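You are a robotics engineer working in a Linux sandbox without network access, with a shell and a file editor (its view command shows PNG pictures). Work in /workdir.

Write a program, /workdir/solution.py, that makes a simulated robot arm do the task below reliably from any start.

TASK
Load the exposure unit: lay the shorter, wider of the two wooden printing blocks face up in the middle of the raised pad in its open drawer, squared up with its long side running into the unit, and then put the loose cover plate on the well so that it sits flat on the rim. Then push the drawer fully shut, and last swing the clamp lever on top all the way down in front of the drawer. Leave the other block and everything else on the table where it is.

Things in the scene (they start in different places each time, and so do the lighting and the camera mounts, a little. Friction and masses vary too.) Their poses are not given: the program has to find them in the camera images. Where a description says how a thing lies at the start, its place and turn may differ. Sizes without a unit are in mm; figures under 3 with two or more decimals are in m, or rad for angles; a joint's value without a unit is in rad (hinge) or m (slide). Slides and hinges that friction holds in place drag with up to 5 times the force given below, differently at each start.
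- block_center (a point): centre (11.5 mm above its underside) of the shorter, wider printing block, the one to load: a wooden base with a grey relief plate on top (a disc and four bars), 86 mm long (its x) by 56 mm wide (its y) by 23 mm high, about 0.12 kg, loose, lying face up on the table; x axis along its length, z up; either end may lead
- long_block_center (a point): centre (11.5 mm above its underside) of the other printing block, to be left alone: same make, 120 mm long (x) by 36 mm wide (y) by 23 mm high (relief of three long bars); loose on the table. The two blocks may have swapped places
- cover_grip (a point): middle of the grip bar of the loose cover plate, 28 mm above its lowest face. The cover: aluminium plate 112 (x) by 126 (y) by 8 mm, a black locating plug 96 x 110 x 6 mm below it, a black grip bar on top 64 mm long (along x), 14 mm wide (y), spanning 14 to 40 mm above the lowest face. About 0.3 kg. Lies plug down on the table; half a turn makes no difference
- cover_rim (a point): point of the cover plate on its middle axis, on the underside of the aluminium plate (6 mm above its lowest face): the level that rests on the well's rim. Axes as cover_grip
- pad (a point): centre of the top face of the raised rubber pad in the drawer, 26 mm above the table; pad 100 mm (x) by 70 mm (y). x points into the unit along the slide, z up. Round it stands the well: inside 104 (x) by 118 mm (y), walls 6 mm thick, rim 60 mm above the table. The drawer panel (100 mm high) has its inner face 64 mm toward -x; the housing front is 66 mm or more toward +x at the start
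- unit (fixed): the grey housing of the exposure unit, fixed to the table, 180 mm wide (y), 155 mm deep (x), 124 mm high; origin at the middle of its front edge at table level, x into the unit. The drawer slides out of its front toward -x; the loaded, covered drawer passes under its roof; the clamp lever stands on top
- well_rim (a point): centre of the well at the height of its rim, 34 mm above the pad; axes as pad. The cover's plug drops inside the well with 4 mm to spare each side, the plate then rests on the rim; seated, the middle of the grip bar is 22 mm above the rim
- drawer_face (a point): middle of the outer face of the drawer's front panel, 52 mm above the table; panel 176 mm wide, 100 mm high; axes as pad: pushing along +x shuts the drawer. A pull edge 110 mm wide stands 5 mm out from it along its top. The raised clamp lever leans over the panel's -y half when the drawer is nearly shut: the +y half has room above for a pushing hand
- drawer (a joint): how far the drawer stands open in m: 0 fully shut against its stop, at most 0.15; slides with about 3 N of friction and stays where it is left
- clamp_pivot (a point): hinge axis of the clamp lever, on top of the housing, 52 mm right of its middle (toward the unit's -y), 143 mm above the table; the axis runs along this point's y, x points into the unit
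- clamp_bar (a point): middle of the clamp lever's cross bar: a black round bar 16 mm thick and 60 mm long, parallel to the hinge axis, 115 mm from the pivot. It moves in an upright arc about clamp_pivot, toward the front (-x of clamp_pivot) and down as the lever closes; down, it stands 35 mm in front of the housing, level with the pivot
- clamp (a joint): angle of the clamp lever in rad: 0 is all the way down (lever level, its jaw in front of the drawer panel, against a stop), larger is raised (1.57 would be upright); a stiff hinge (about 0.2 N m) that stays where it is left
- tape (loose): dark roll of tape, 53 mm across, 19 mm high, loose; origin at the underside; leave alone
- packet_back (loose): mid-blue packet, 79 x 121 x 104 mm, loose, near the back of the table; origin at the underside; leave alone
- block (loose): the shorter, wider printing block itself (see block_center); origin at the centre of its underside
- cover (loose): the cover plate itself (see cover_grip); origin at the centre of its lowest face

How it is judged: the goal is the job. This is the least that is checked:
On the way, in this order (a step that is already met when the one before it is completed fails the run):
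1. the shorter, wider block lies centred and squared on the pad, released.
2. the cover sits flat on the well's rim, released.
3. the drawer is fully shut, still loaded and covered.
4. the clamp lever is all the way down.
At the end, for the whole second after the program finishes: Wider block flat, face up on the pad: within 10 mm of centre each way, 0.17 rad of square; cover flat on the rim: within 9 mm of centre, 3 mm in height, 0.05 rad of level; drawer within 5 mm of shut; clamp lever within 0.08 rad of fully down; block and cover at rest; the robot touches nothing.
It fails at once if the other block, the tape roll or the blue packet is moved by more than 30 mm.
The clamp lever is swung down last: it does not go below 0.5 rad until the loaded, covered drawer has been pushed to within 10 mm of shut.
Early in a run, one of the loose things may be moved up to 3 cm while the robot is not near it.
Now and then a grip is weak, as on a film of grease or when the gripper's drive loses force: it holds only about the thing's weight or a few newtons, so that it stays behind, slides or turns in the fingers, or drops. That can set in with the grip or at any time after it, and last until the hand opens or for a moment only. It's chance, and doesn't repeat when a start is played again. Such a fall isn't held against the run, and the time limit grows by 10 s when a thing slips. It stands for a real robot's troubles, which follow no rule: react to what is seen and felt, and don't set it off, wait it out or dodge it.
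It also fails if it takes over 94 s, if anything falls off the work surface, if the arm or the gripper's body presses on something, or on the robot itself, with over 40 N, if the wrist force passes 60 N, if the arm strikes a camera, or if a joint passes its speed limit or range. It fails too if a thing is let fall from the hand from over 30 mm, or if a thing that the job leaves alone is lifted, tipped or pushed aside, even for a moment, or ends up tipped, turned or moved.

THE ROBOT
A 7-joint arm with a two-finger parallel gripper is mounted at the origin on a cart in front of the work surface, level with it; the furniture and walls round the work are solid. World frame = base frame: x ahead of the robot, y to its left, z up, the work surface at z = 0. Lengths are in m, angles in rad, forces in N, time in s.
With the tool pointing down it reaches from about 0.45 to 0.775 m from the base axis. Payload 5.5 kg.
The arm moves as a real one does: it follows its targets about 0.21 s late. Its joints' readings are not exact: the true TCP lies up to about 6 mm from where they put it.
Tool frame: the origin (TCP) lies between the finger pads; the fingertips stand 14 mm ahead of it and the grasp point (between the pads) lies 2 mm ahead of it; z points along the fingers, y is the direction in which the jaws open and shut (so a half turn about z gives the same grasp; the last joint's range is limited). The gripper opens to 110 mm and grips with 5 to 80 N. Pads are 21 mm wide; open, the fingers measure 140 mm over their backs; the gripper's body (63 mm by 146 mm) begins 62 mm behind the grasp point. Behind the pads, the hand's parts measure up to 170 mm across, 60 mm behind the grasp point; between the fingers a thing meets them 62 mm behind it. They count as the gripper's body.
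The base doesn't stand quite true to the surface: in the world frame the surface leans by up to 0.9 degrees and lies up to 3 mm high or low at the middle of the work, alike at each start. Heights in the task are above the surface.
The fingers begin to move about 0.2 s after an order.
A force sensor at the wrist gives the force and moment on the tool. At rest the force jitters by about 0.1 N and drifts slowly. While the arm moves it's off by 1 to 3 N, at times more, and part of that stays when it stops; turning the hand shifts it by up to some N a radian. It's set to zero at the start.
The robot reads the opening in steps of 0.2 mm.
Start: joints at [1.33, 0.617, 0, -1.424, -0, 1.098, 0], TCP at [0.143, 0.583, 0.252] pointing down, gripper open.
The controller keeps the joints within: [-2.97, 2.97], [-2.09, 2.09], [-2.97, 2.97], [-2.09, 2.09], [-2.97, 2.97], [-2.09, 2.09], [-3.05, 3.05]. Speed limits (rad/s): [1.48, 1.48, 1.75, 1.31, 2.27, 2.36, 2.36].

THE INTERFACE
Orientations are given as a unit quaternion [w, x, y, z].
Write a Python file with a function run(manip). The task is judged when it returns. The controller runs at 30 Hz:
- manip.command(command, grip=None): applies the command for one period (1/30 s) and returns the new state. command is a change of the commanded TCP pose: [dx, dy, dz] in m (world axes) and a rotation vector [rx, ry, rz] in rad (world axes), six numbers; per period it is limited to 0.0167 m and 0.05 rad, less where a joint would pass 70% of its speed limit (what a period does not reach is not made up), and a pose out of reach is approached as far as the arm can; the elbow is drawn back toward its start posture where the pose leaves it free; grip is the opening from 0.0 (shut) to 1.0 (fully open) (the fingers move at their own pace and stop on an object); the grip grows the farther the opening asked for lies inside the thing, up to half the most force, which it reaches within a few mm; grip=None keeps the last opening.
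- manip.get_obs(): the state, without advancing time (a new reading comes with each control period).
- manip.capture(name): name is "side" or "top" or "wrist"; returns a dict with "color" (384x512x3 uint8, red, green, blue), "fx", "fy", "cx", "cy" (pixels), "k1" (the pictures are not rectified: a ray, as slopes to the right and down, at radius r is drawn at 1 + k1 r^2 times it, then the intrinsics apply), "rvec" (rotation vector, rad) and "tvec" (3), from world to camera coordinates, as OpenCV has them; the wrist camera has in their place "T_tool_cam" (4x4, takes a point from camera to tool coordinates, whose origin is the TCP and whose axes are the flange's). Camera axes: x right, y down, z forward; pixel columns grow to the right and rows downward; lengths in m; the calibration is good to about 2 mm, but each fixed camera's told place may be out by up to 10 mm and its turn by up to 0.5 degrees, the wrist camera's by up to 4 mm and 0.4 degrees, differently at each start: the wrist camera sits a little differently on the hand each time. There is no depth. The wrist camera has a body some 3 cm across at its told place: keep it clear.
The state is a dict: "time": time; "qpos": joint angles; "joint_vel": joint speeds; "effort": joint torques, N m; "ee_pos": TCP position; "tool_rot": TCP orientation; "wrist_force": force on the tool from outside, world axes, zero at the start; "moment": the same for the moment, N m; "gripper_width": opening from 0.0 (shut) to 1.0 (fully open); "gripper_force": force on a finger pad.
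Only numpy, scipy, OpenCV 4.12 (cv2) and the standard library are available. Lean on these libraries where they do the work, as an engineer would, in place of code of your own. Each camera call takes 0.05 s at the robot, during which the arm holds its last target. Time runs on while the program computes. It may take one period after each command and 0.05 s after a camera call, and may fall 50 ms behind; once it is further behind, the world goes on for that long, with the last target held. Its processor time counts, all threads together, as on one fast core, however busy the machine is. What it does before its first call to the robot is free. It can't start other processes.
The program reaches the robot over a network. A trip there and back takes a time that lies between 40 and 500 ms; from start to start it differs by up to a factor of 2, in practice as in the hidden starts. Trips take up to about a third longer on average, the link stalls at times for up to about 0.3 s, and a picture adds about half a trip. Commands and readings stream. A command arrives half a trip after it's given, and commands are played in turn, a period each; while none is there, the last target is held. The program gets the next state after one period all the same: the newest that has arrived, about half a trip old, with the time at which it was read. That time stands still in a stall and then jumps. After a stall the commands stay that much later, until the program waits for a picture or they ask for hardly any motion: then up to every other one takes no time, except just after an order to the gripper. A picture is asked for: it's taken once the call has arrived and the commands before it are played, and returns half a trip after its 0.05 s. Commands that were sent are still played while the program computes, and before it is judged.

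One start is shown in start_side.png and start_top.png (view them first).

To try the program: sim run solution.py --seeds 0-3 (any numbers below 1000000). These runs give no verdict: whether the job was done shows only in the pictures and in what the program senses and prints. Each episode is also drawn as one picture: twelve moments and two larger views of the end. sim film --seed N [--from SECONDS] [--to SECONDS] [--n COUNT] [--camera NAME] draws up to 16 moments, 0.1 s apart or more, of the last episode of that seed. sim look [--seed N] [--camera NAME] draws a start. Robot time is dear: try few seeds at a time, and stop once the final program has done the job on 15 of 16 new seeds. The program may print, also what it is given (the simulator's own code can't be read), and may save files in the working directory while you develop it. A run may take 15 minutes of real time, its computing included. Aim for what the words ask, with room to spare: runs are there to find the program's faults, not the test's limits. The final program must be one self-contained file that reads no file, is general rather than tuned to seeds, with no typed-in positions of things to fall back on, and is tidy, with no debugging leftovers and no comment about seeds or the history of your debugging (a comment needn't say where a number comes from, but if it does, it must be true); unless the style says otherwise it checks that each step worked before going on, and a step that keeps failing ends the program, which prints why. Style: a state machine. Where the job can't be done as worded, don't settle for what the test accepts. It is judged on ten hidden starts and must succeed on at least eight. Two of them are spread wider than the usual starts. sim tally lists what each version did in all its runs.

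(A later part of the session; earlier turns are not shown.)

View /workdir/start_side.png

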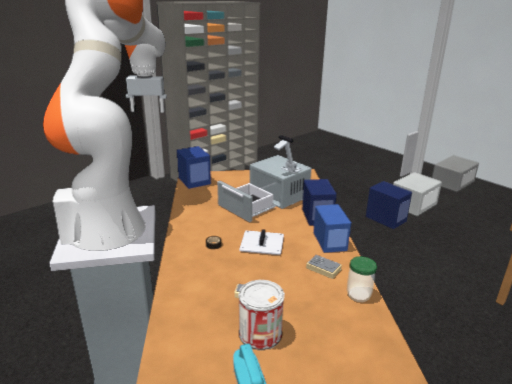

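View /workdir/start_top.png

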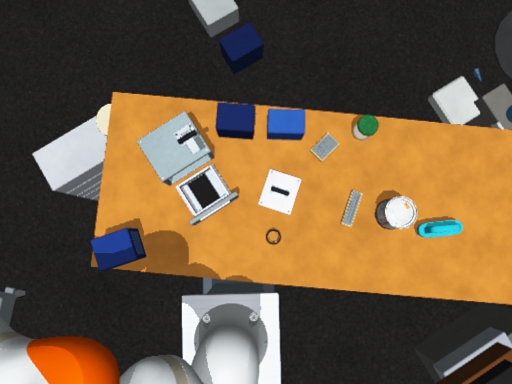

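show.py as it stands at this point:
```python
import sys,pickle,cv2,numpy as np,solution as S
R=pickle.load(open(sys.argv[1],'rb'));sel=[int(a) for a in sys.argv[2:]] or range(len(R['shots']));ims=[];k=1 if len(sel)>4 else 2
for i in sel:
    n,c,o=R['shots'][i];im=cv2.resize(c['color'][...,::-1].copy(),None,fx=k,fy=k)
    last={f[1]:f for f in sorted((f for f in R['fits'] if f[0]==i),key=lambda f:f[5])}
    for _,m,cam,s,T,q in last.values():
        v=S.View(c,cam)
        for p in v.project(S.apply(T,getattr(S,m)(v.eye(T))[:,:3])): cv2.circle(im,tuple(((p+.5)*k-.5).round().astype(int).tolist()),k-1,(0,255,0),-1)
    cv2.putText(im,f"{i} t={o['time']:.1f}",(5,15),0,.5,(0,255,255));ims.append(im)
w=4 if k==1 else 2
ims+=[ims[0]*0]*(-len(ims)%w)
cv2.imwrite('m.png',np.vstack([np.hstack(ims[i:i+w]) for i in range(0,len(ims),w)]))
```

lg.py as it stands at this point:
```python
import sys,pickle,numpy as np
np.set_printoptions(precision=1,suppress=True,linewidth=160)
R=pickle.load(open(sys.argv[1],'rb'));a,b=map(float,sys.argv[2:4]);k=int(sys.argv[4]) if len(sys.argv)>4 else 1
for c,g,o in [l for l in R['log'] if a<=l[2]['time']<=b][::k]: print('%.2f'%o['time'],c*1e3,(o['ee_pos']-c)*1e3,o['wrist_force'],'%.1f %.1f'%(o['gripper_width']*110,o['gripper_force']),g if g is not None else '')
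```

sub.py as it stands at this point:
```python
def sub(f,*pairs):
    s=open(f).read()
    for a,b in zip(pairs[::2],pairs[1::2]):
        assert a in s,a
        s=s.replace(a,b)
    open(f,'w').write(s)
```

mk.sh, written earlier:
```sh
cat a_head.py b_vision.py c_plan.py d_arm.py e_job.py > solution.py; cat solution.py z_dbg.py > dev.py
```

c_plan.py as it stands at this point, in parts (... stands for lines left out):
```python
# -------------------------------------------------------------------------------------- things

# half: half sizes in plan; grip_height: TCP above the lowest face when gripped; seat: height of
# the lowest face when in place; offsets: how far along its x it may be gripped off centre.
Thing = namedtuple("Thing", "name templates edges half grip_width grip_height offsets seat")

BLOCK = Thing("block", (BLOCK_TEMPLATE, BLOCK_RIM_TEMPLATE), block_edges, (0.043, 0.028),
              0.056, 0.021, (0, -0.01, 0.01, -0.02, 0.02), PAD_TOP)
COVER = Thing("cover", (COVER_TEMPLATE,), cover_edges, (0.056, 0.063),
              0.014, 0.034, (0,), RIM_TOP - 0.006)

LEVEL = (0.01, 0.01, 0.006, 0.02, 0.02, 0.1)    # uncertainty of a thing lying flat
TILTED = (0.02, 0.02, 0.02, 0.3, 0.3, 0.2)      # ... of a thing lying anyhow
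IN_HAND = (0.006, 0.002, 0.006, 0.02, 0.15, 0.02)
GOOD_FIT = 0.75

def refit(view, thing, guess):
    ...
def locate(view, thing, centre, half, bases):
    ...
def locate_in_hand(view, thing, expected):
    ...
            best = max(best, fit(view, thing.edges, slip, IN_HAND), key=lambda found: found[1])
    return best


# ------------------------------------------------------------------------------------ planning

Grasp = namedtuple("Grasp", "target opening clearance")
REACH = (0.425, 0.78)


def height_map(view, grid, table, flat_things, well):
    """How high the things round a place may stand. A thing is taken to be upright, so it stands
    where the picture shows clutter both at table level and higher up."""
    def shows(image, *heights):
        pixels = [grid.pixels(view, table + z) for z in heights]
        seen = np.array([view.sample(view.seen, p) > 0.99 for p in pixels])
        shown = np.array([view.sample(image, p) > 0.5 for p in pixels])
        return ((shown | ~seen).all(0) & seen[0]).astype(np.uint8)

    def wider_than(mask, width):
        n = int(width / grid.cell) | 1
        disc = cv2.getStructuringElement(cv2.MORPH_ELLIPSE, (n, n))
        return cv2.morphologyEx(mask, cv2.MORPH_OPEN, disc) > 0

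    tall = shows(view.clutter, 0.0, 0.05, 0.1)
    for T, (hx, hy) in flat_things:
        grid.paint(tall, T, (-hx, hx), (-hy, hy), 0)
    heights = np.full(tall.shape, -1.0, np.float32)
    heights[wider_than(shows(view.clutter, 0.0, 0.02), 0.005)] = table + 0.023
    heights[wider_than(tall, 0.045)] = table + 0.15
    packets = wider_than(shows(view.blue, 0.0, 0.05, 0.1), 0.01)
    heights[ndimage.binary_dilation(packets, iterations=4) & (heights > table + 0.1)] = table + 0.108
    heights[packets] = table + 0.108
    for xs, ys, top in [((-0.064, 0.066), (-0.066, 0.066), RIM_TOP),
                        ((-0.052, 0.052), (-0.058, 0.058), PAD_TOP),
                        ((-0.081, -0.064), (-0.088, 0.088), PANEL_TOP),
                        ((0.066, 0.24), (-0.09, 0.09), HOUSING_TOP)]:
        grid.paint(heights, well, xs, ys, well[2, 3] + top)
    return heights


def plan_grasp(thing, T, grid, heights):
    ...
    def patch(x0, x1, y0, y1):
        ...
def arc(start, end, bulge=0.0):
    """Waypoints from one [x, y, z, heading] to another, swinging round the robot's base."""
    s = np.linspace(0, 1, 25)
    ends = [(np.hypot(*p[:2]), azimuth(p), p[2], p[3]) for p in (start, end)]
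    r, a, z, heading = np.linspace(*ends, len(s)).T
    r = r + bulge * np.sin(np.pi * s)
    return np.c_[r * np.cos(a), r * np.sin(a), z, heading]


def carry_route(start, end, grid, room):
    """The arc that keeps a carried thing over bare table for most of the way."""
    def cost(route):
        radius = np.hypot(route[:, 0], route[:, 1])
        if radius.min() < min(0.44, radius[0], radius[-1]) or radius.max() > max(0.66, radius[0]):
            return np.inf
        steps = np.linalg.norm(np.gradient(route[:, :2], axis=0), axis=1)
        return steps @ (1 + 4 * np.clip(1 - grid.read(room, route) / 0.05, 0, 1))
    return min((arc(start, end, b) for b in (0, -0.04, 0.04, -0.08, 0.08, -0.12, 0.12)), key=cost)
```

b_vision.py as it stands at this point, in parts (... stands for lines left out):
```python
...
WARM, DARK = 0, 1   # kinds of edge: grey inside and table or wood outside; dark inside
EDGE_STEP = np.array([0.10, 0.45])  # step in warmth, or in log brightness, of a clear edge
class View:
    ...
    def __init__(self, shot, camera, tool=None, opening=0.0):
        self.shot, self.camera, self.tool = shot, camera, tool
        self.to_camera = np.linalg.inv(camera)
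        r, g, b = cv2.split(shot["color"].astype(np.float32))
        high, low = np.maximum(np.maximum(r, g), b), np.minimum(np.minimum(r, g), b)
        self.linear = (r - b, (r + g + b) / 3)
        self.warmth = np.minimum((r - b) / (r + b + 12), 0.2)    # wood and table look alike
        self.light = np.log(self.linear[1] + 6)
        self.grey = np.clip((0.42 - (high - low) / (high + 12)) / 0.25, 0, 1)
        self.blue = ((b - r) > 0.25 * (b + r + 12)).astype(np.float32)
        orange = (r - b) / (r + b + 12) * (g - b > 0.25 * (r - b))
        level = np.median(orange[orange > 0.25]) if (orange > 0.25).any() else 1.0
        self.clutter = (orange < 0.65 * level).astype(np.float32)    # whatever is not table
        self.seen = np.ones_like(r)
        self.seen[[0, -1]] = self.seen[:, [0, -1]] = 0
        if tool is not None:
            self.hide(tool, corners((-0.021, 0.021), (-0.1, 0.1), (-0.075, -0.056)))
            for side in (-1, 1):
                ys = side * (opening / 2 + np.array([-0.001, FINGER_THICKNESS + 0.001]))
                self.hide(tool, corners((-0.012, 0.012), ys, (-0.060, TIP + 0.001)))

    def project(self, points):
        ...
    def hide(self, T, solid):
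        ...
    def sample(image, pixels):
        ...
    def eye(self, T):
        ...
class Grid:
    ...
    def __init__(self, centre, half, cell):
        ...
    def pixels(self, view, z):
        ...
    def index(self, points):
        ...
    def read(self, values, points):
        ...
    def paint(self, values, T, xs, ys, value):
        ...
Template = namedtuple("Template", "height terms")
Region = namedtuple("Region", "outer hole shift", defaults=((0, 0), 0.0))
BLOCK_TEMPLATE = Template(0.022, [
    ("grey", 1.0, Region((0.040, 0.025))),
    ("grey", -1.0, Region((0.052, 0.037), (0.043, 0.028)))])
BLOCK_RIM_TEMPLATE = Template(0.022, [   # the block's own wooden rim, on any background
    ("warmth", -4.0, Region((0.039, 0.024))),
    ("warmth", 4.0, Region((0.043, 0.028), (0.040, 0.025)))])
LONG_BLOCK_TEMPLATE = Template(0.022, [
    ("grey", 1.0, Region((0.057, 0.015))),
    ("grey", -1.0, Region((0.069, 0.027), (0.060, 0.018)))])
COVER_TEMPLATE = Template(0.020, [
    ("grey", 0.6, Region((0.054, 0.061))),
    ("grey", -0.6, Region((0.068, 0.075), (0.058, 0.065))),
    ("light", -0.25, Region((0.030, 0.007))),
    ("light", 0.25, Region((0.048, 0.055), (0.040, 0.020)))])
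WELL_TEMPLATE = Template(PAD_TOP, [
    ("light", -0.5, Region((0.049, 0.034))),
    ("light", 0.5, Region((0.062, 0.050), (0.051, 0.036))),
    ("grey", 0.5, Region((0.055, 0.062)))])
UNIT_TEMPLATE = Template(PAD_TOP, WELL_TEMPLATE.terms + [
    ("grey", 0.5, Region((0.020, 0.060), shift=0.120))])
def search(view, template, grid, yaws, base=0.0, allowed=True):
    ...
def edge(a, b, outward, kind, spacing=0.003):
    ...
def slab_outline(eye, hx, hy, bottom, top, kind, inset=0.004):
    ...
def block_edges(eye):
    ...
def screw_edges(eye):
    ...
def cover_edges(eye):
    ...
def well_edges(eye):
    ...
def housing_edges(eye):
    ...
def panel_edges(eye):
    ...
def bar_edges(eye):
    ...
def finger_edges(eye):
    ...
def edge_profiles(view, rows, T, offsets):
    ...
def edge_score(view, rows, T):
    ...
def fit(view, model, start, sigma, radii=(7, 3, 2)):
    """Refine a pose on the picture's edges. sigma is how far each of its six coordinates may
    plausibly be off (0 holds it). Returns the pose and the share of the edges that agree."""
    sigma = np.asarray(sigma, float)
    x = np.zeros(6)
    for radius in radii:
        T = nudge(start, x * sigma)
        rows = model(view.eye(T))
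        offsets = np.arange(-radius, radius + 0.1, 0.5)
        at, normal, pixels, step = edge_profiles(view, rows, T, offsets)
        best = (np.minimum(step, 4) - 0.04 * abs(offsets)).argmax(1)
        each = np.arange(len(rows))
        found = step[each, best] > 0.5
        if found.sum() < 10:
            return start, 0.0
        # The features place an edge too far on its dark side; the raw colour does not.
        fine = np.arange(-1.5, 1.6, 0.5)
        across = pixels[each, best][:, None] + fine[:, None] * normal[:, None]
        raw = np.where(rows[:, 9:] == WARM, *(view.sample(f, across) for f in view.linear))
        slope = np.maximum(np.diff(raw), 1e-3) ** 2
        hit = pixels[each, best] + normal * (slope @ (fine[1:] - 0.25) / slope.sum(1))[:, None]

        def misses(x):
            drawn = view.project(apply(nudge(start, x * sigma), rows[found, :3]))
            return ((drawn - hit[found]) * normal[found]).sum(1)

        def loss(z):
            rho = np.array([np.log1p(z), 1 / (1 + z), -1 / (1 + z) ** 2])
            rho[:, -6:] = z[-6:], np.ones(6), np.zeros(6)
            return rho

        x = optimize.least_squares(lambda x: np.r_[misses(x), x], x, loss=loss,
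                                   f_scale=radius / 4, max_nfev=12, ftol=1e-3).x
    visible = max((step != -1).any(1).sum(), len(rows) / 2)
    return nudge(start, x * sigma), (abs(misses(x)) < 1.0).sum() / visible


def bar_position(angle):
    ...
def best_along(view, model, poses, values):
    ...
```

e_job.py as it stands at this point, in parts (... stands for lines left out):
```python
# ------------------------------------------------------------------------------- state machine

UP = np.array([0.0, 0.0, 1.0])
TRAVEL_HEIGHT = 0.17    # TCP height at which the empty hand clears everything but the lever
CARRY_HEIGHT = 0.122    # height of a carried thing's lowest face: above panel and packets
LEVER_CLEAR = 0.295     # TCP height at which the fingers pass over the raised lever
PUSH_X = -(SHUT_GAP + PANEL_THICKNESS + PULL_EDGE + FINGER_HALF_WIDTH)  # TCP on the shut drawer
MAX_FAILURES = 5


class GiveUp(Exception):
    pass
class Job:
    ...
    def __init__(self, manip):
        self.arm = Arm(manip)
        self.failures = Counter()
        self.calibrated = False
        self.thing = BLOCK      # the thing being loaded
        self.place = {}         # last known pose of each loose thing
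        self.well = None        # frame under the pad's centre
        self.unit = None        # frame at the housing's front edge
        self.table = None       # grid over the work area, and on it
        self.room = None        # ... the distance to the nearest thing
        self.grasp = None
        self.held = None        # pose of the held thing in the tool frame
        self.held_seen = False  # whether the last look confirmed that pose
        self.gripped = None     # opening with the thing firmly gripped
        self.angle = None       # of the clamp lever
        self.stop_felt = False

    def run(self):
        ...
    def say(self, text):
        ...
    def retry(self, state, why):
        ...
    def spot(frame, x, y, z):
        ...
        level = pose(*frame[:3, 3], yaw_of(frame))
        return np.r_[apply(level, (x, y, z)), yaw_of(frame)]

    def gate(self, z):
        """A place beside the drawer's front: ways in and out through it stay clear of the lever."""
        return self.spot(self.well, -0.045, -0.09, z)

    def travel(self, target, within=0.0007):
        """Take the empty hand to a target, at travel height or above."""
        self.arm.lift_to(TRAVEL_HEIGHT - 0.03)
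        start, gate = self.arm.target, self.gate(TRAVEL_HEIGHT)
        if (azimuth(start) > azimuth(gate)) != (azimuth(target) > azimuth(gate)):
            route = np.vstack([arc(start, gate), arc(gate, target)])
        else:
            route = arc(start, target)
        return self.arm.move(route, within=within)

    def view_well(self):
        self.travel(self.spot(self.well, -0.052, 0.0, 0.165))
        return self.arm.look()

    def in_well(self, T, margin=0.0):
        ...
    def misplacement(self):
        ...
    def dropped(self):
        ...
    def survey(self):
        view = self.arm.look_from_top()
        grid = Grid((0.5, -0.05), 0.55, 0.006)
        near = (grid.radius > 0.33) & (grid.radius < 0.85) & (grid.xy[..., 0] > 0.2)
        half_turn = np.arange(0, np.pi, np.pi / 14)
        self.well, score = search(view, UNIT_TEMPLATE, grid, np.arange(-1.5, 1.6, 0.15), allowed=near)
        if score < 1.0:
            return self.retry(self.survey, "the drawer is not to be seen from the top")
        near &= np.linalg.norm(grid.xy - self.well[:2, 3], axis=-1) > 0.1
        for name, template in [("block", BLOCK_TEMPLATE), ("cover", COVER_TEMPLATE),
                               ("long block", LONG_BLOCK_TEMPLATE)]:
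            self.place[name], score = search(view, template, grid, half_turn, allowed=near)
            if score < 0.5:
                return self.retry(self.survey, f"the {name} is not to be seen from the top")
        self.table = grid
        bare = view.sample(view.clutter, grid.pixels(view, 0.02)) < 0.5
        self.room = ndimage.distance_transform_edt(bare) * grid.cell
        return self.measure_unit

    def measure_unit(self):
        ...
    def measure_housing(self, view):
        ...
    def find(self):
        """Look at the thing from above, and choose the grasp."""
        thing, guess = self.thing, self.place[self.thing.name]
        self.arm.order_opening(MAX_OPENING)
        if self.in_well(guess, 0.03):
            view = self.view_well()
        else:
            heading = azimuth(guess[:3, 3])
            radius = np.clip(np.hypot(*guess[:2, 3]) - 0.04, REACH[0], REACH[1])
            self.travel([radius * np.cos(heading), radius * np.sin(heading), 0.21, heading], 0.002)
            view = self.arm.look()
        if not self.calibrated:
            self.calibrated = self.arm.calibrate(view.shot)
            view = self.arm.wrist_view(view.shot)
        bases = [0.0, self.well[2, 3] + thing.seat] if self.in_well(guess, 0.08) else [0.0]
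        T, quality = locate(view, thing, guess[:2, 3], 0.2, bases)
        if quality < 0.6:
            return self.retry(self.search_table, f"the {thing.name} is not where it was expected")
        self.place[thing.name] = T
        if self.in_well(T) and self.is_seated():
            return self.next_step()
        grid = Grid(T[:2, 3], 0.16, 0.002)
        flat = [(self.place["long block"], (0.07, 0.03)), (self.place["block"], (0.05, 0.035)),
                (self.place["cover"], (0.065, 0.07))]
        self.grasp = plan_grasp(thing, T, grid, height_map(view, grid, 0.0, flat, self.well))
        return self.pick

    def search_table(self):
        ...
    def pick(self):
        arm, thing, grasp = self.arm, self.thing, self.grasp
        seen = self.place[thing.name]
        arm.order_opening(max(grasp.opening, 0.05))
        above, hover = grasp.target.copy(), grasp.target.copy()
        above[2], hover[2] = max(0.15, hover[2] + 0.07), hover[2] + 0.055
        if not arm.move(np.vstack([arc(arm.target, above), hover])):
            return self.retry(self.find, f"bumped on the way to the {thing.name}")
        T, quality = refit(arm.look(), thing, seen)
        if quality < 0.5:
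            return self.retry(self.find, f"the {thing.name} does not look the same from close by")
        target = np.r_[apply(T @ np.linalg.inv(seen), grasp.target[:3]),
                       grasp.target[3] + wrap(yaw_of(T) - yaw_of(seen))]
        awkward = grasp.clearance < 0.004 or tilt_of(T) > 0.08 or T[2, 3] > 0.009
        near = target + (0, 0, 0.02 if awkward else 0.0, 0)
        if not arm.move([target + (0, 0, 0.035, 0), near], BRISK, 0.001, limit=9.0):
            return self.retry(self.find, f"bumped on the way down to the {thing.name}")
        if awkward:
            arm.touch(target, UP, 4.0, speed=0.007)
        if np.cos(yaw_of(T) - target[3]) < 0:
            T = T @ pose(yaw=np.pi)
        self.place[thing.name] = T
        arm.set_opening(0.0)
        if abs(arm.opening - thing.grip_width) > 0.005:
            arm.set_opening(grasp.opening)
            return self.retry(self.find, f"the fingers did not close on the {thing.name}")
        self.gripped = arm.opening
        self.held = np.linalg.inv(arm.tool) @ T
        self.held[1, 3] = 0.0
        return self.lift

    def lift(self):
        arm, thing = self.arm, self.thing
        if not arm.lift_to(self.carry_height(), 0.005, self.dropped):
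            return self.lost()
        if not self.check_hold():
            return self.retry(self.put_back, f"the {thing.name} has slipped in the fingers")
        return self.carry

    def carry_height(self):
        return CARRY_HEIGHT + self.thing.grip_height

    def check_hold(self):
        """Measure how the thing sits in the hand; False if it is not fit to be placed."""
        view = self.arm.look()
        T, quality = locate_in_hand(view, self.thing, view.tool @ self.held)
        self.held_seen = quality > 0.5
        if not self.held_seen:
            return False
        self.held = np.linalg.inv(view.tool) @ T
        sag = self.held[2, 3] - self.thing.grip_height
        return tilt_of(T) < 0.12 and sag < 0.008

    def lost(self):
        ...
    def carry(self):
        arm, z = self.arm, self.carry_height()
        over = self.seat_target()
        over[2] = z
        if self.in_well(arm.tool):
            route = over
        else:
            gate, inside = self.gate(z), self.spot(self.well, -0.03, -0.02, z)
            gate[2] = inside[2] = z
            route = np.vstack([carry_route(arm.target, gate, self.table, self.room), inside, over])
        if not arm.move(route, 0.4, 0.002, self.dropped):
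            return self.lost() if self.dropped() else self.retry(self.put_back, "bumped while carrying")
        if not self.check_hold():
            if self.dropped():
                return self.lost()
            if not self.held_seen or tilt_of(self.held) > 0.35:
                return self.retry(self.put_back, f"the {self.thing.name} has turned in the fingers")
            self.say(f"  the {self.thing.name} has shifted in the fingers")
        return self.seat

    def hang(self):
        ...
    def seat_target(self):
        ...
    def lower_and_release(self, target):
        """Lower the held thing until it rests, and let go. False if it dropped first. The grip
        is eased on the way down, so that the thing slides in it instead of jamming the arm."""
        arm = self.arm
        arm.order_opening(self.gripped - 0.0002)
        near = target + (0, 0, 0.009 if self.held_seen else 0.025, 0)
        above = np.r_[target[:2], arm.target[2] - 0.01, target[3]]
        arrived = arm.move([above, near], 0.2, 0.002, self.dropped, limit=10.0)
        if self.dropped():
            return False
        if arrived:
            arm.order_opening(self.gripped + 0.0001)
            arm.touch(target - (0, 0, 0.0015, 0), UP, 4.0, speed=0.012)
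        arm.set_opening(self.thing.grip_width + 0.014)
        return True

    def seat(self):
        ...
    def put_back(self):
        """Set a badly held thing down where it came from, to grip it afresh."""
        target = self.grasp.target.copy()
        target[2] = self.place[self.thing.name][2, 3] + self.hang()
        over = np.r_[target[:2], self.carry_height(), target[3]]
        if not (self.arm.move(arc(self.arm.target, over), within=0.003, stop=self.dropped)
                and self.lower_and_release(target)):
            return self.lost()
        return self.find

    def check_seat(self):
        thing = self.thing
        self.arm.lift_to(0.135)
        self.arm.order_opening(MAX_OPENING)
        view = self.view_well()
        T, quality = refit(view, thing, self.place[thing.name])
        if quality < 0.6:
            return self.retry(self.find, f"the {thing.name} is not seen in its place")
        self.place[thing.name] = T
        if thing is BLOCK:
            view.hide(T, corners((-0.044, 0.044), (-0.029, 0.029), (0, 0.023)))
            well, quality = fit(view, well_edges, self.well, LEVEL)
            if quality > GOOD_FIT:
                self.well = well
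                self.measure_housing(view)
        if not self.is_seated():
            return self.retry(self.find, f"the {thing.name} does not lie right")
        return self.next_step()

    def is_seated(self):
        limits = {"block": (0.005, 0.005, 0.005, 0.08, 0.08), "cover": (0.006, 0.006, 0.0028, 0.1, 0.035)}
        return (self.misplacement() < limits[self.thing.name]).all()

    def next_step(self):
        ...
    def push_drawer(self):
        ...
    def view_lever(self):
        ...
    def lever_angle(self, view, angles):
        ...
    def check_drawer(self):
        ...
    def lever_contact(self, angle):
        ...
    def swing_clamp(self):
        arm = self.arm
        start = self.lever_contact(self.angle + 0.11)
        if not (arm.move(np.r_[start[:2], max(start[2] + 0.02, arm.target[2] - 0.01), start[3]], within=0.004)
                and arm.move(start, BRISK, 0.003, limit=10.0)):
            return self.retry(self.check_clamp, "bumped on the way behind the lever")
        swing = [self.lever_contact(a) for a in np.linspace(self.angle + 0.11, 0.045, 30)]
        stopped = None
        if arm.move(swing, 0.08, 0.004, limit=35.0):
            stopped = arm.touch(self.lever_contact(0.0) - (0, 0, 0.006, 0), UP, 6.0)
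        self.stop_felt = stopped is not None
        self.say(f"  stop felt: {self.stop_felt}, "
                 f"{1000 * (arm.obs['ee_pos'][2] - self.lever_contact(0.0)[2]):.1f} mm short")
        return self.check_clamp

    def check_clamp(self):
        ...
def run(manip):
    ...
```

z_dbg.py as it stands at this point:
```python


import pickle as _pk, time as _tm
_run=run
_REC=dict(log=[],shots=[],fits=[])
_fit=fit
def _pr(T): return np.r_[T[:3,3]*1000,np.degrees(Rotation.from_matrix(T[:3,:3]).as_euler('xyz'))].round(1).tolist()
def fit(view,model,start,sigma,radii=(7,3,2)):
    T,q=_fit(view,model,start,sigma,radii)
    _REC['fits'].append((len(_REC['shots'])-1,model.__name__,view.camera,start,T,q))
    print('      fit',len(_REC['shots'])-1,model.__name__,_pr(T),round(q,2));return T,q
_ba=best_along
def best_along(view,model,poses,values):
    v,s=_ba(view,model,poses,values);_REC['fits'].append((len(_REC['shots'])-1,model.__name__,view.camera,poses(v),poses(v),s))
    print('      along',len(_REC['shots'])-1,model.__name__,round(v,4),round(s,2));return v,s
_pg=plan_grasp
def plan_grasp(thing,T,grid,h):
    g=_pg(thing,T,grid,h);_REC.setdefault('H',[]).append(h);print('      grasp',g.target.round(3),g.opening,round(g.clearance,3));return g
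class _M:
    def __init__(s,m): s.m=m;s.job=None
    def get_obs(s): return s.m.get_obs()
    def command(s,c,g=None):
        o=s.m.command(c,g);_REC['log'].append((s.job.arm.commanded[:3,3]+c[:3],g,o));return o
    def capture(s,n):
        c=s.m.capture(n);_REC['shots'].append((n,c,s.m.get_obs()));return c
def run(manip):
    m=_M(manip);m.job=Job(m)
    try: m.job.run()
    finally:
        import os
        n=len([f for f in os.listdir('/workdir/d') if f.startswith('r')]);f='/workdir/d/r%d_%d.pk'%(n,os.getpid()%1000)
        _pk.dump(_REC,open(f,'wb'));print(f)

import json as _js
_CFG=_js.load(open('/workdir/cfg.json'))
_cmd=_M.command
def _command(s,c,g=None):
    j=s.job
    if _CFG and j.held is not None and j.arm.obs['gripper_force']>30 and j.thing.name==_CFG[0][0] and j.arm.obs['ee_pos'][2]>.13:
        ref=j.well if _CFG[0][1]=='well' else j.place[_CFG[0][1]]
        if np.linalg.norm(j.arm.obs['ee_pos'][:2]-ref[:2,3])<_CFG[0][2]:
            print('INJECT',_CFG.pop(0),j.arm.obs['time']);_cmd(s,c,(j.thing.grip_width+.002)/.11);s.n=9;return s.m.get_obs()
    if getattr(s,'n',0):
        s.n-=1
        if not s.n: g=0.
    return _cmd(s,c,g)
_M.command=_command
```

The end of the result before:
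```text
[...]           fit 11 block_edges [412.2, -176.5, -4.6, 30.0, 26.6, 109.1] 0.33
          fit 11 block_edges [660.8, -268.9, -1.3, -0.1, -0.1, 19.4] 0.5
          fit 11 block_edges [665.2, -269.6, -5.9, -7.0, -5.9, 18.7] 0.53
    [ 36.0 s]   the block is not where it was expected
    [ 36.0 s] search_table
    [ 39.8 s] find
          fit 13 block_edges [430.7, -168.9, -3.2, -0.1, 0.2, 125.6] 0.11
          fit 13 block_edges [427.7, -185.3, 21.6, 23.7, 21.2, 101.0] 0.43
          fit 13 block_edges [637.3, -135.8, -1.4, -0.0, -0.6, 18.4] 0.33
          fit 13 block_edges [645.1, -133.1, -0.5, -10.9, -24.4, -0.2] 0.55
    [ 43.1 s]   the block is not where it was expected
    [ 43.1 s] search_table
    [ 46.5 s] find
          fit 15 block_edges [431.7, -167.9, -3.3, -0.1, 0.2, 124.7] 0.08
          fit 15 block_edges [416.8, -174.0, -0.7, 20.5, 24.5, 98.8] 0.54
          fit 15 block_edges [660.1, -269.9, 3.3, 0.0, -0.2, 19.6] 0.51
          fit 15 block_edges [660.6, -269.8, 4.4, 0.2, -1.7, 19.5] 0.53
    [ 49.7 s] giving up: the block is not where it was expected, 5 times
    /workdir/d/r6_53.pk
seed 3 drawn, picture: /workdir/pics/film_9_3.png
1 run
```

```bash
cd /workdir; python3 show.py d/r6_53.pk 5 7 8 9; sim film --seed 3 --from 10.4 --to 12 --n 12 --camera side
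```

View /workdir/m.png

```text
picture: /workdir/pics/part_0_3.png
```

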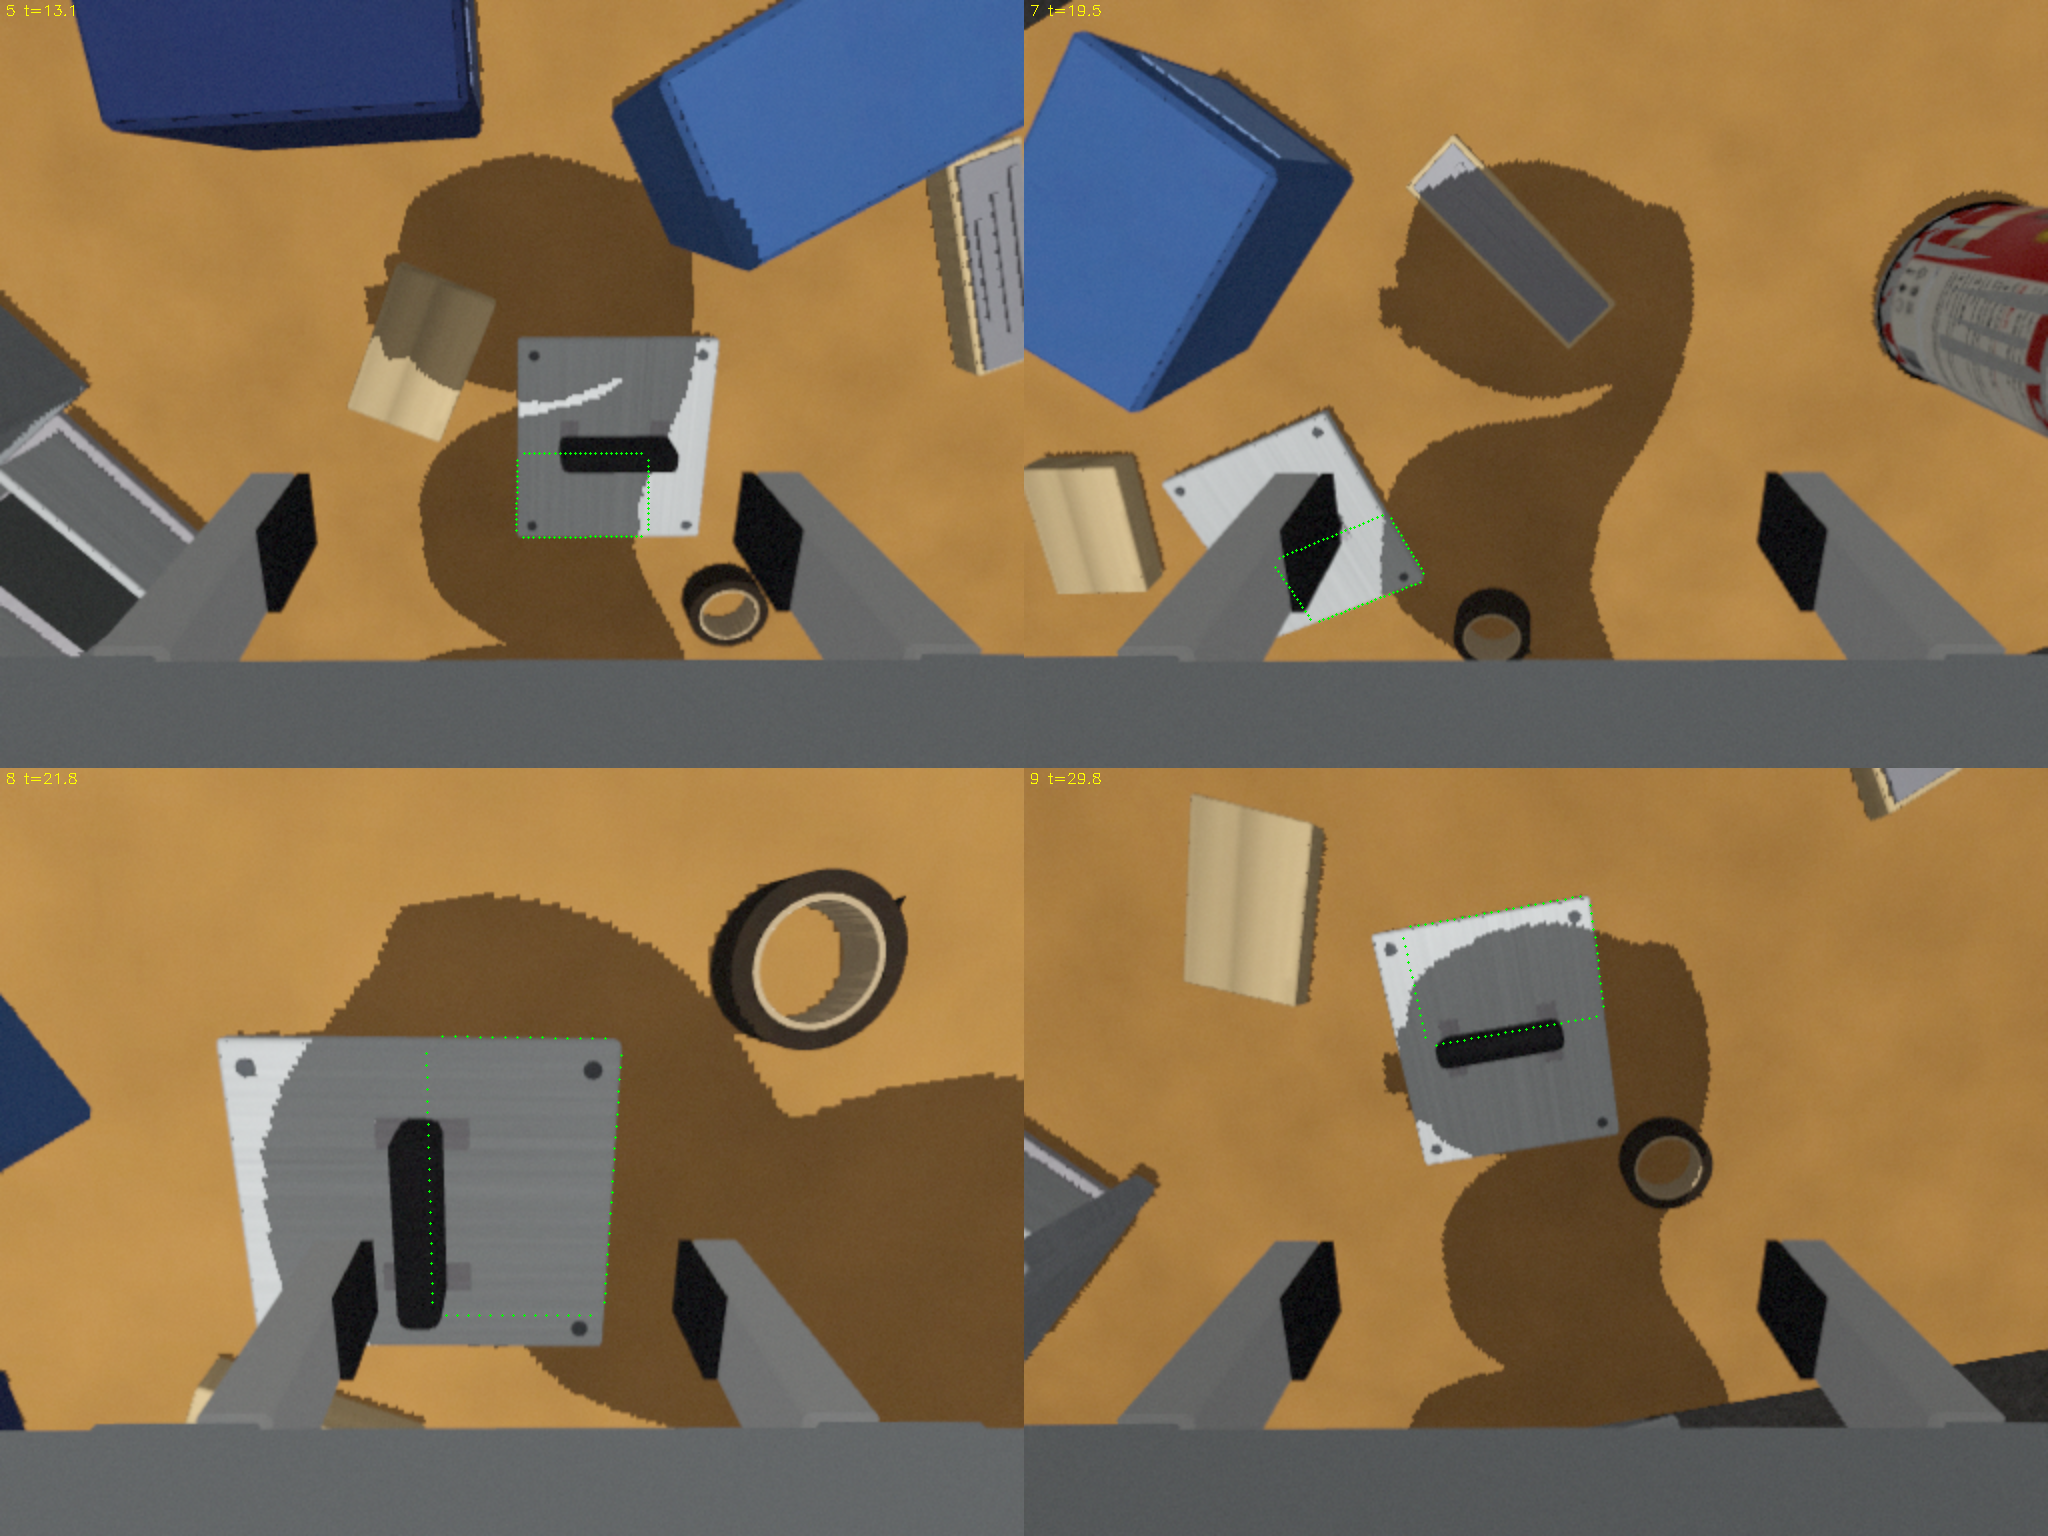

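```bash
cd /workdir; sim film --seed 3 --from 10.6 --to 11.7 --n 12 --camera wrist; python3 lg.py d/r6_53.pk 10.5 11.3 2
```

View /workdir/pics/part_0_3.png

```text
picture: /workdir/pics/part_1_3.png
10.51 [ 569.6 -212.6  143. ] [-45.4 -45.8  -0.1] [-0.9 -0.3 -0.9] 55.5 40.0 
10.57 [ 578.6 -198.5  143. ] [-41.6 -48.8  -0.1] [ 0.2 -0.9 -1.9] 55.5 40.0 
10.64 [ 586.5 -183.8  143. ] [-37.5 -51.7  -0.1] [-0.6 -1.2 -2.4] 55.5 40.0 0.5272727272727273
10.71 [ 592.5 -168.4  143. ] [-32.6 -54.5  -0.1] [ 1.5 -0.7 -2. ] 55.5 40.0 
10.78 [ 597.2 -152.5  143. ] [-27.5 -56.9  -0.1] [-0.1 -0.5 -3. ] 55.5 40.0 
10.83 [ 600.6 -136.3  143. ] [-23.3 -60.7  -0.1] [-0.4  0.  -1.6] 55.5 40.0 
10.90 [ 602.5 -119.8  143. ] [-17.7 -62.5  -0.1] [-0.1 -1.4 -0.6] 57.0 0.0 
10.97 [ 602.4 -103.1  143. ] [-11.6 -63.9  -0.1] [ 0.6 -0.9 -0.1] 57.8 0.0 
11.03 [601.  -86.4 143. ] [ -5.6 -64.7  -0.1] [ 0.1 -0.7 -0.2] 58.0 0.0 
11.08 [598.3 -69.8 143. ] [ -0.4 -69.3  -0.1] [ 0.4  0.2 -1.5] 58.0 0.0 
11.18 [594.1 -53.4 143. ] [  6.2 -63.2  -0.1] [ 0.6  1.1 -1. ] 56.3 0.0 
11.23 [588.2 -37.3 143. ] [ 12.4 -66.5  -0.1] [-0.3  2.4  0.7] 41.2 0.0 
11.30 [588.2 -37.3 143. ] [ 12.1 -54.8  -0. ] [ 0.3 -1.3 -1.1] 16.3 0.0
```

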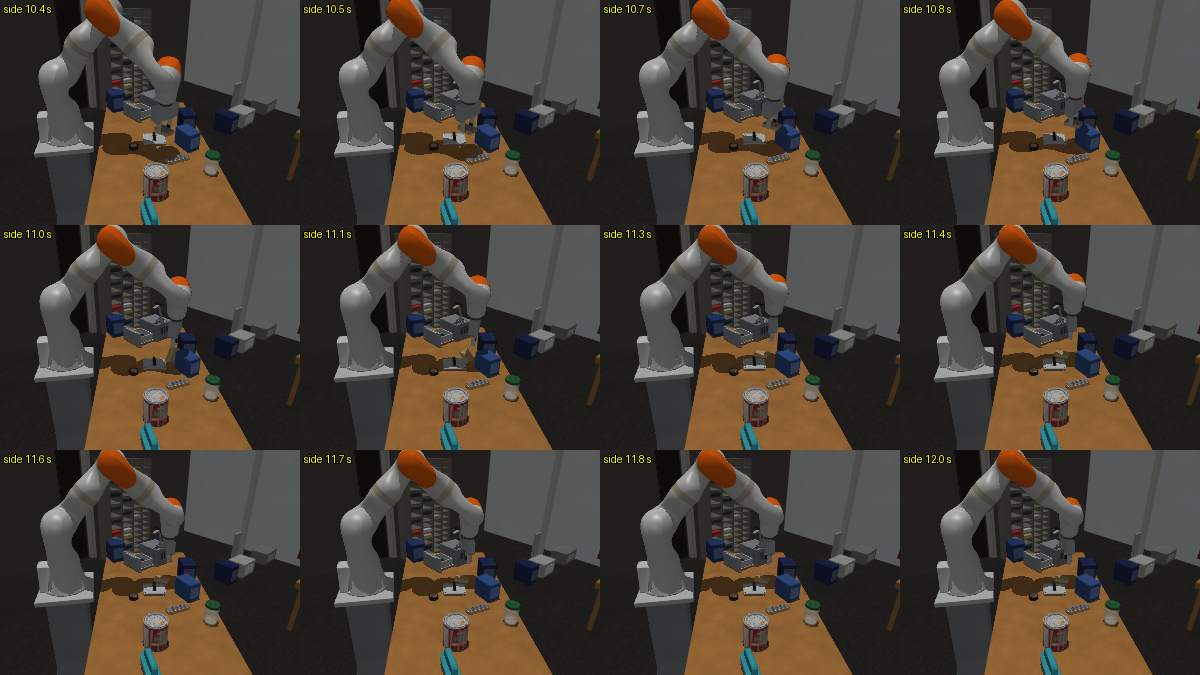

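```bash
cd /workdir; python3 - <<'E'
from sub import sub
s=open('c_plan.py').read()
s=s[:s.index('def carry_route')]+'''def carry_route(thing, start, end, grid, heights):
    """An arc that keeps the carried thing over bare table where it can, and low wherever
    nothing tall is near, so that a thing that slips out lands flat."""
    to_any, to_tall = (ndimage.distance_transform_edt(heights < z) * grid.cell for z in (0.0, 0.06))
    berth = np.hypot(*thing.half) + 0.055

    def cost(route):
        radius = np.hypot(route[:, 0], route[:, 1])
        if radius.min() < min(0.43, radius[0], radius[-1]) or radius.max() > max(0.66, radius[0]):
            return np.inf
        steps = np.linalg.norm(np.gradient(route[:, :2], axis=0), axis=1)
        return steps @ (1 + 3 * np.clip(1 - grid.read(to_any, route) / 0.05, 0, 1)
                        + 12 * np.clip(1 - grid.read(to_tall, route) / berth, 0, 1))

    length = np.linalg.norm(end[:2] - start[:2])
    route = min((arc(start, end, b * length) for b in (0, -0.08, 0.08, -0.16, 0.16, -0.24, 0.24)),
                key=cost)
    needed = np.where(grid.read(to_tall, route) < berth, CARRY_HIGH, CARRY_LOW)
    apart = np.linalg.norm(route[:, None, :2] - route[None, :, :2], axis=-1)
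    route[:, 2] = (needed - apart).max(1) + thing.grip_height
    return route


'''
open('c_plan.py','w').write(s)
sub('c_plan.py','''REACH = (0.425, 0.78)
''','''REACH = (0.425, 0.78)
CARRY_LOW = 0.052       # height of a carried thing's lowest face: above the flat things
CARRY_HIGH = 0.122      # ... above the packets and the drawer's panel
''','np.linspace(0, 1, 25)','np.linspace(0, 1, 40)',
'''((0.066, 0.24), (-0.09, 0.09), HOUSING_TOP)]''','''((0.066, 0.24), (-0.09, 0.09), HOUSING_TOP),
                        ((0.07, 0.18), (-0.085, -0.02), 0.27)]''',
'''the lowest face when in place; offsets: how far along its x it may be gripped off centre.
Thing = namedtuple("Thing", "name templates edges half grip_width grip_height offsets seat")''',
'''the lowest face when in place; offsets: how far along its x it may be gripped off centre;
# min_fit: share of its edges that must be seen; tolerance: of its place (x, y, z, turn, tilt).
Thing = namedtuple("Thing", "name templates edges half grip_width grip_height offsets seat "
                            "min_fit tolerance")''',
'0.02), PAD_TOP)','0.02), PAD_TOP,\n              0.75, (0.005, 0.005, 0.005, 0.08, 0.08))','(0,), RIM_TOP - 0.006)','(0,), RIM_TOP - 0.006,\n              0.5, (0.006, 0.006, 0.0028, 0.1, 0.035))',
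'def height_map(view, grid, table, flat_things, well)','def height_map(view, grid, places, well)','view, table + z)','view, z)',
'''    for T, (hx, hy) in flat_things:
        grid.paint(tall, T, (-hx, hx), (-hy, hy), 0)''','''    for name, hx, hy in [("block", 0.05, 0.035), ("long block", 0.07, 0.03), ("cover", 0.065, 0.07)]:
        grid.paint(tall, places[name], (-hx, hx), (-hy, hy), 0)''','table + 0','0')
s=open('c_plan.py').read().replace('table + 0','0');open('c_plan.py','w').write(s)
sub('b_vision.py','len(rows) / 2)','0.75 * len(rows))','np.minimum((r - b) / (r + b + 12), 0.2)   ','np.clip((r - b) / (r + b + 12), -0.15, 0.2) ')
sub('e_job.py','''CARRY_HEIGHT = 0.122    # height of a carried thing's lowest face: above panel and packets
''','','''        self.room = None        # ... the distance to the nearest thing''','''        self.heights = None     # ... how high things stand''',
'''        self.table = grid
        bare = view.sample(view.clutter, grid.pixels(view, 0.02)) < 0.5
        self.room = ndimage.distance_transform_edt(bare) * grid.cell
''','''        self.table, self.heights = grid, height_map(view, grid, self.place, self.well)
''','''        flat = [(self.place["long block"], (0.07, 0.03)), (self.place["block"], (0.05, 0.035)),
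                (self.place["cover"], (0.065, 0.07))]
''','','grid, 0.0, flat, self.well','grid, self.place, self.well',
'''        if quality < 0.6:
            return self.retry(self.search_table, f"the {thing.name} is not where it was expected")''','''        if quality < thing.min_fit:
            return self.retry(self.search_table, f"the {thing.name} is not found lying face up")''',
'if quality < 0.6:','if quality < thing.min_fit:','if quality < 0.5:','if quality < thing.min_fit:','quality > 0.5','quality > 0.8 * self.thing.min_fit',
'''        limits = {"block": (0.005, 0.005, 0.005, 0.08, 0.08), "cover": (0.006, 0.006, 0.0028, 0.1, 0.035)}
        return (self.misplacement() < limits[self.thing.name]).all()''','''        return (self.misplacement() < self.thing.tolerance).all()''',
'''        if not arm.lift_to(self.carry_height(), 0.005, self.dropped):''','''        if not arm.lift_to(arm.target[2] + CARRY_LOW, 0.003, self.dropped):''',
'''    def carry_height(self):
        return CARRY_HEIGHT + self.thing.grip_height

''','','''        arm, z = self.arm, self.carry_height()
        over = self.seat_target()
        over[2] = z
        if self.in_well(arm.tool):
            route = over
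        else:
            gate, inside = self.gate(z), self.spot(self.well, -0.03, -0.02, z)
            gate[2] = inside[2] = z
            route = np.vstack([carry_route(arm.target, gate, self.table, self.room), inside, over])
        if not arm.move(route, 0.4, 0.002, self.dropped):
''','''        arm = self.arm
        route = np.array([self.gate(0), self.spot(self.well, -0.03, -0.02, 0), self.seat_target()])
        route[:, 2] = CARRY_HIGH + self.thing.grip_height
        if self.in_well(arm.tool, 0.03):
            route = route[-1:]
        else:
            route = np.vstack([carry_route(self.thing, arm.target, route[0], self.table, self.heights),
                               route[1:]])
        if not (arm.lift_to(route[0, 2] - 0.004, 0.01, self.dropped)
                and arm.move(route, 0.33, 0.002, self.dropped)):
''','''        over = np.r_[target[:2], self.carry_height(), target[3]]
        if not (self.arm.move(arc(self.arm.target, over), within=0.003, stop=self.dropped)
                and self.lower_and_release(target)):
''','''        route = [np.r_[target[:2], self.arm.target[2], target[3]]]
        if np.linalg.norm(route[0] - self.arm.target) > 0.01:
            route[0][2] = CARRY_HIGH + self.thing.grip_height
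            self.arm.lift_to(route[0][2] - 0.004, 0.01)
            route = self.route_to(route[0], route[0][2])
        if not (self.arm.move(route, 0.33, 0.003, self.dropped) and self.lower_and_release(target)):
''','''    def travel(self, target, within=0.0007):
        """Take the empty hand to a target, at travel height or above."""
        self.arm.lift_to(TRAVEL_HEIGHT - 0.03)
        start, gate = self.arm.target, self.gate(TRAVEL_HEIGHT)
        if (azimuth(start) > azimuth(gate)) != (azimuth(target) > azimuth(gate)):
            route = np.vstack([arc(start, gate), arc(gate, target)])
        else:
            route = arc(start, target)
        return self.arm.move(route, within=within)
''','''    def route_to(self, target, z):
        start, gate = self.arm.target, self.gate(z)
        if (azimuth(start) > azimuth(gate)) != (azimuth(target) > azimuth(gate)):
            return np.vstack([arc(start, gate), arc(gate, target)])
        return arc(start, target)

    def travel(self, target, within=0.0007):
        """Take the empty hand to a target, above everything but the lever."""
        self.arm.lift_to(TRAVEL_HEIGHT - 0.02)
        return self.arm.move(self.route_to(target, TRAVEL_HEIGHT), within=within)
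''')
sub('z_dbg.py',"['ee_pos'][2]>.13","['ee_pos'][2]>.07")
E
echo '[["block","well",0.42],["cover","well",0.10]]' > cfg.json; sh mk.sh; sim run dev.py --seeds 3-4
```

```text
seed 3: ran (71.2 s, 1.23 s of it while the program computed)
  peaks (forces smoothed over 0.04 s; joint_speed as a share of its limit): {'wrist_N': 19.51, 'joint_speed': 0.44}
  printed:
    [  0.0 s] survey
    [  0.1 s] measure_unit
          fit 1 finger_edges [-1.2, 0.5, -1.2, 0.0, 0.0, 0.0] 1.0
          fit 1 well_edges [468.0, 198.8, 0.7, 0.2, -0.2, 28.8] 0.99
          along 1 housing_edges 0.068 0.53
    [  2.6 s] find
          fit 2 block_edges [401.0, -316.2, -2.3, -0.2, -0.2, 97.9] 1.0
          grasp [ 0.401 -0.316  0.019 -1.433] 0.078 0.053
    [  5.2 s] pick
          fit 3 block_edges [401.7, -315.5, -2.4, -0.2, -0.3, 98.0] 1.0
    [  8.6 s] lift
          fit 4 block_edges [401.7, -315.4, 48.8, 0.2, -0.1, -82.0] 0.67
          fit 4 block_edges [401.7, -315.4, 48.8, 0.2, -0.1, -82.0] 0.67
          fit 4 block_edges [401.7, -315.5, 48.8, 0.2, -0.2, -82.0] 0.67
    [  9.5 s] carry
    INJECT ['block', 'well', 0.42] 10.6
    [ 12.2 s]   the block has dropped out of the fingers
    [ 12.2 s] find
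          fit 5 block_edges [418.3, -134.4, 6.3, -0.1, -0.4, -3.0] 0.74
          fit 5 block_edges [425.1, -134.7, 8.1, -0.8, -11.9, -1.4] 1.0
          grasp [ 0.421 -0.134  0.029 -0.024] 0.078 0.019
    [ 14.0 s] pick
          fit 6 block_edges [425.1, -135.4, 6.8, -0.6, -11.7, -1.5] 1.0
    [ 20.4 s] lift
          fit 7 block_edges [425.2, -135.3, 58.2, -0.5, -11.7, -1.5] 0.74
          fit 7 block_edges [425.2, -135.3, 58.2, -0.5, -11.7, -1.5] 0.74
          fit 7 block_edges [430.9, -135.5, 59.5, -0.6, -11.7, -1.5] 0.46
    [ 21.2 s]   the block has slipped in the fingers
    [ 21.2 s] put_back
    [ 24.1 s] find
          fit 8 block_edges [419.7, -134.5, 3.4, 0.1, -0.6, -1.3] 0.78
          fit 8 block_edges [424.8, -134.6, 7.5, -0.0, -11.2, -1.3] 1.0
          grasp [ 0.421 -0.135  0.028 -0.023] 0.078 0.017
    [ 25.9 s] pick
          fit 9 block_edges [424.7, -135.0, 6.9, -0.4, -11.4, -1.1] 1.0
    [ 32.3 s] lift
          fit 10 block_edges [424.6, -135.0, 58.2, -0.4, -11.6, -1.1] 0.74
          fit 10 block_edges [424.6, -135.0, 58.2, -0.4, -11.6, -1.1] 0.74
          fit 10 block_edges [430.6, -135.1, 59.4, -0.4, -11.7, -1.1] 0.46
    [ 33.2 s]   the block has slipped in the fingers
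    [ 33.2 s] put_back
    [ 36.1 s] find
          fit 11 block_edges [419.1, -134.9, 3.0, 0.1, -0.6, -0.9] 0.76
          fit 11 block_edges [424.2, -135.0, 7.1, -0.1, -11.2, -0.9] 1.0
          grasp [ 0.42  -0.135  0.028 -0.016] 0.078 0.018
    [ 38.1 s] pick
          fit 12 block_edges [424.1, -135.4, 6.8, -0.3, -11.4, -0.7] 1.0
    [ 44.5 s] lift
          fit 13 block_edges [424.1, -135.3, 58.2, -0.4, -11.4, -0.7] 0.74
          fit 13 block_edges [424.1, -135.3, 58.2, -0.4, -11.4, -0.7] 0.74
          fit 13 block_edges [424.2, -135.3, 58.2, -0.4, -11.5, -0.7] 0.74
    [ 45.4 s]   the block has slipped in the fingers
    [ 45.4 s] put_back
    [ 48.2 s] find
          fit 14 block_edges [418.7, -135.1, 3.1, 0.1, -0.6, -0.5] 0.75
          fit 14 block_edges [423.9, -135.4, 7.6, -0.4, -11.3, -0.5] 1.0
          grasp [ 0.42  -0.135  0.028 -0.009] 0.078 0.018
    [ 50.1 s] pick
          fit 15 block_edges [423.7, -135.7, 6.9, -0.6, -11.3, -0.4] 1.0
    [ 56.5 s] lift
          fit 16 block_edges [423.6, -135.7, 58.2, -0.7, -11.4, -0.4] 0.74
          fit 16 block_edges [423.6, -135.7, 58.2, -0.7, -11.4, -0.4] 0.74
          fit 16 block_edges [429.6, -135.7, 59.4, -0.6, -11.3, -0.3] 0.47
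    [ 57.4 s]   the block has slipped in the fingers
    [ 57.4 s] put_back
    [ 60.3 s] find
          fit 17 block_edges [418.2, -135.4, 3.5, 0.1, -0.6, 0.0] 0.76
          fit 17 block_edges [423.2, -135.5, 7.2, -0.1, -11.2, 0.0] 1.0
          grasp [ 0.419 -0.135  0.028  0.001] 0.078 0.018
    [ 62.3 s] pick
          fit 18 block_edges [423.2, -135.9, 6.9, -0.4, -11.2, 0.2] 1.0
    [ 68.8 s] lift
          fit 19 block_edges [423.1, -135.9, 56.1, -0.1, -11.7, 0.2] 0.75
          fit 19 block_edges [423.1, -135.9, 56.1, -0.1, -11.7, 0.2] 0.75
          fit 19 block_edges [423.2, -135.9, 56.1, -0.1, -11.8, 0.2] 0.75
    [ 69.7 s] giving up: the block has slipped in the fingers, 5 times
    /workdir/d/r8_157.pk
seed 4: stopped at 27.03 s: the force at the wrist passed 60 N (27.03 s, 0.34 s of it while the program computed)
  peaks (forces smoothed over 0.04 s; joint_speed as a share of its limit): {'wrist_N': 60.11, 'joint_speed': 0.57}
  printed:
    [  0.0 s] survey
    [  0.1 s] measure_unit
          fit 1 finger_edges [-1.4, 0.4, 3.3, 0.0, 0.0, 0.0] 0.85
          fit 1 well_edges [521.3, 175.9, 0.6, 0.2, -0.1, 23.3] 1.0
          along 1 housing_edges 0.0755 0.74
    [  2.9 s] find
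          fit 2 block_edges [551.8, -410.2, -3.6, -0.1, 0.1, 12.8] 1.0
          grasp [ 0.552 -0.41   0.017  0.223] 0.078 0.049
    [  5.9 s] pick
          fit 3 block_edges [551.3, -409.7, -3.5, 0.1, 0.1, 12.9] 1.0
    [  9.4 s] lift
          fit 4 block_edges [551.6, -409.5, 48.1, 0.1, 0.0, 12.9] 0.67
          fit 4 block_edges [551.6, -409.5, 48.1, 0.1, 0.0, 12.9] 0.67
          fit 4 block_edges [551.5, -409.5, 48.1, 0.1, 0.2, 12.9] 0.67
    [ 10.4 s] carry
    INJECT ['block', 'well', 0.42] 12.2833
    [ 13.6 s]   the block has dropped out of the fingers
    [ 13.6 s] find
          fit 5 block_edges [468.9, -126.7, -2.3, -0.1, -0.1, 11.0] 1.0
          grasp [ 0.469 -0.127  0.019  0.192] 0.078 0.0
    [ 15.1 s] pick
          fit 6 block_edges [468.8, -126.4, -2.1, -0.2, -0.1, 11.1] 1.0
    [ 20.0 s]   the fingers did not close on the block
    [ 20.0 s] find
          fit 7 block_edges [468.9, -125.9, -1.9, 0.1, -0.1, 10.9] 1.0
          grasp [ 0.469 -0.126  0.019  0.19 ] 0.078 0.0
    [ 22.1 s] pick
          fit 8 block_edges [468.6, -126.0, -2.0, 0.0, -0.1, 11.1] 1.0
    /workdir/d/r7_158.pk
seed 3 drawn, picture: /workdir/pics/film_11_3.png
seed 4 drawn, picture: /workdir/pics/film_11_4.png
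2 run
```

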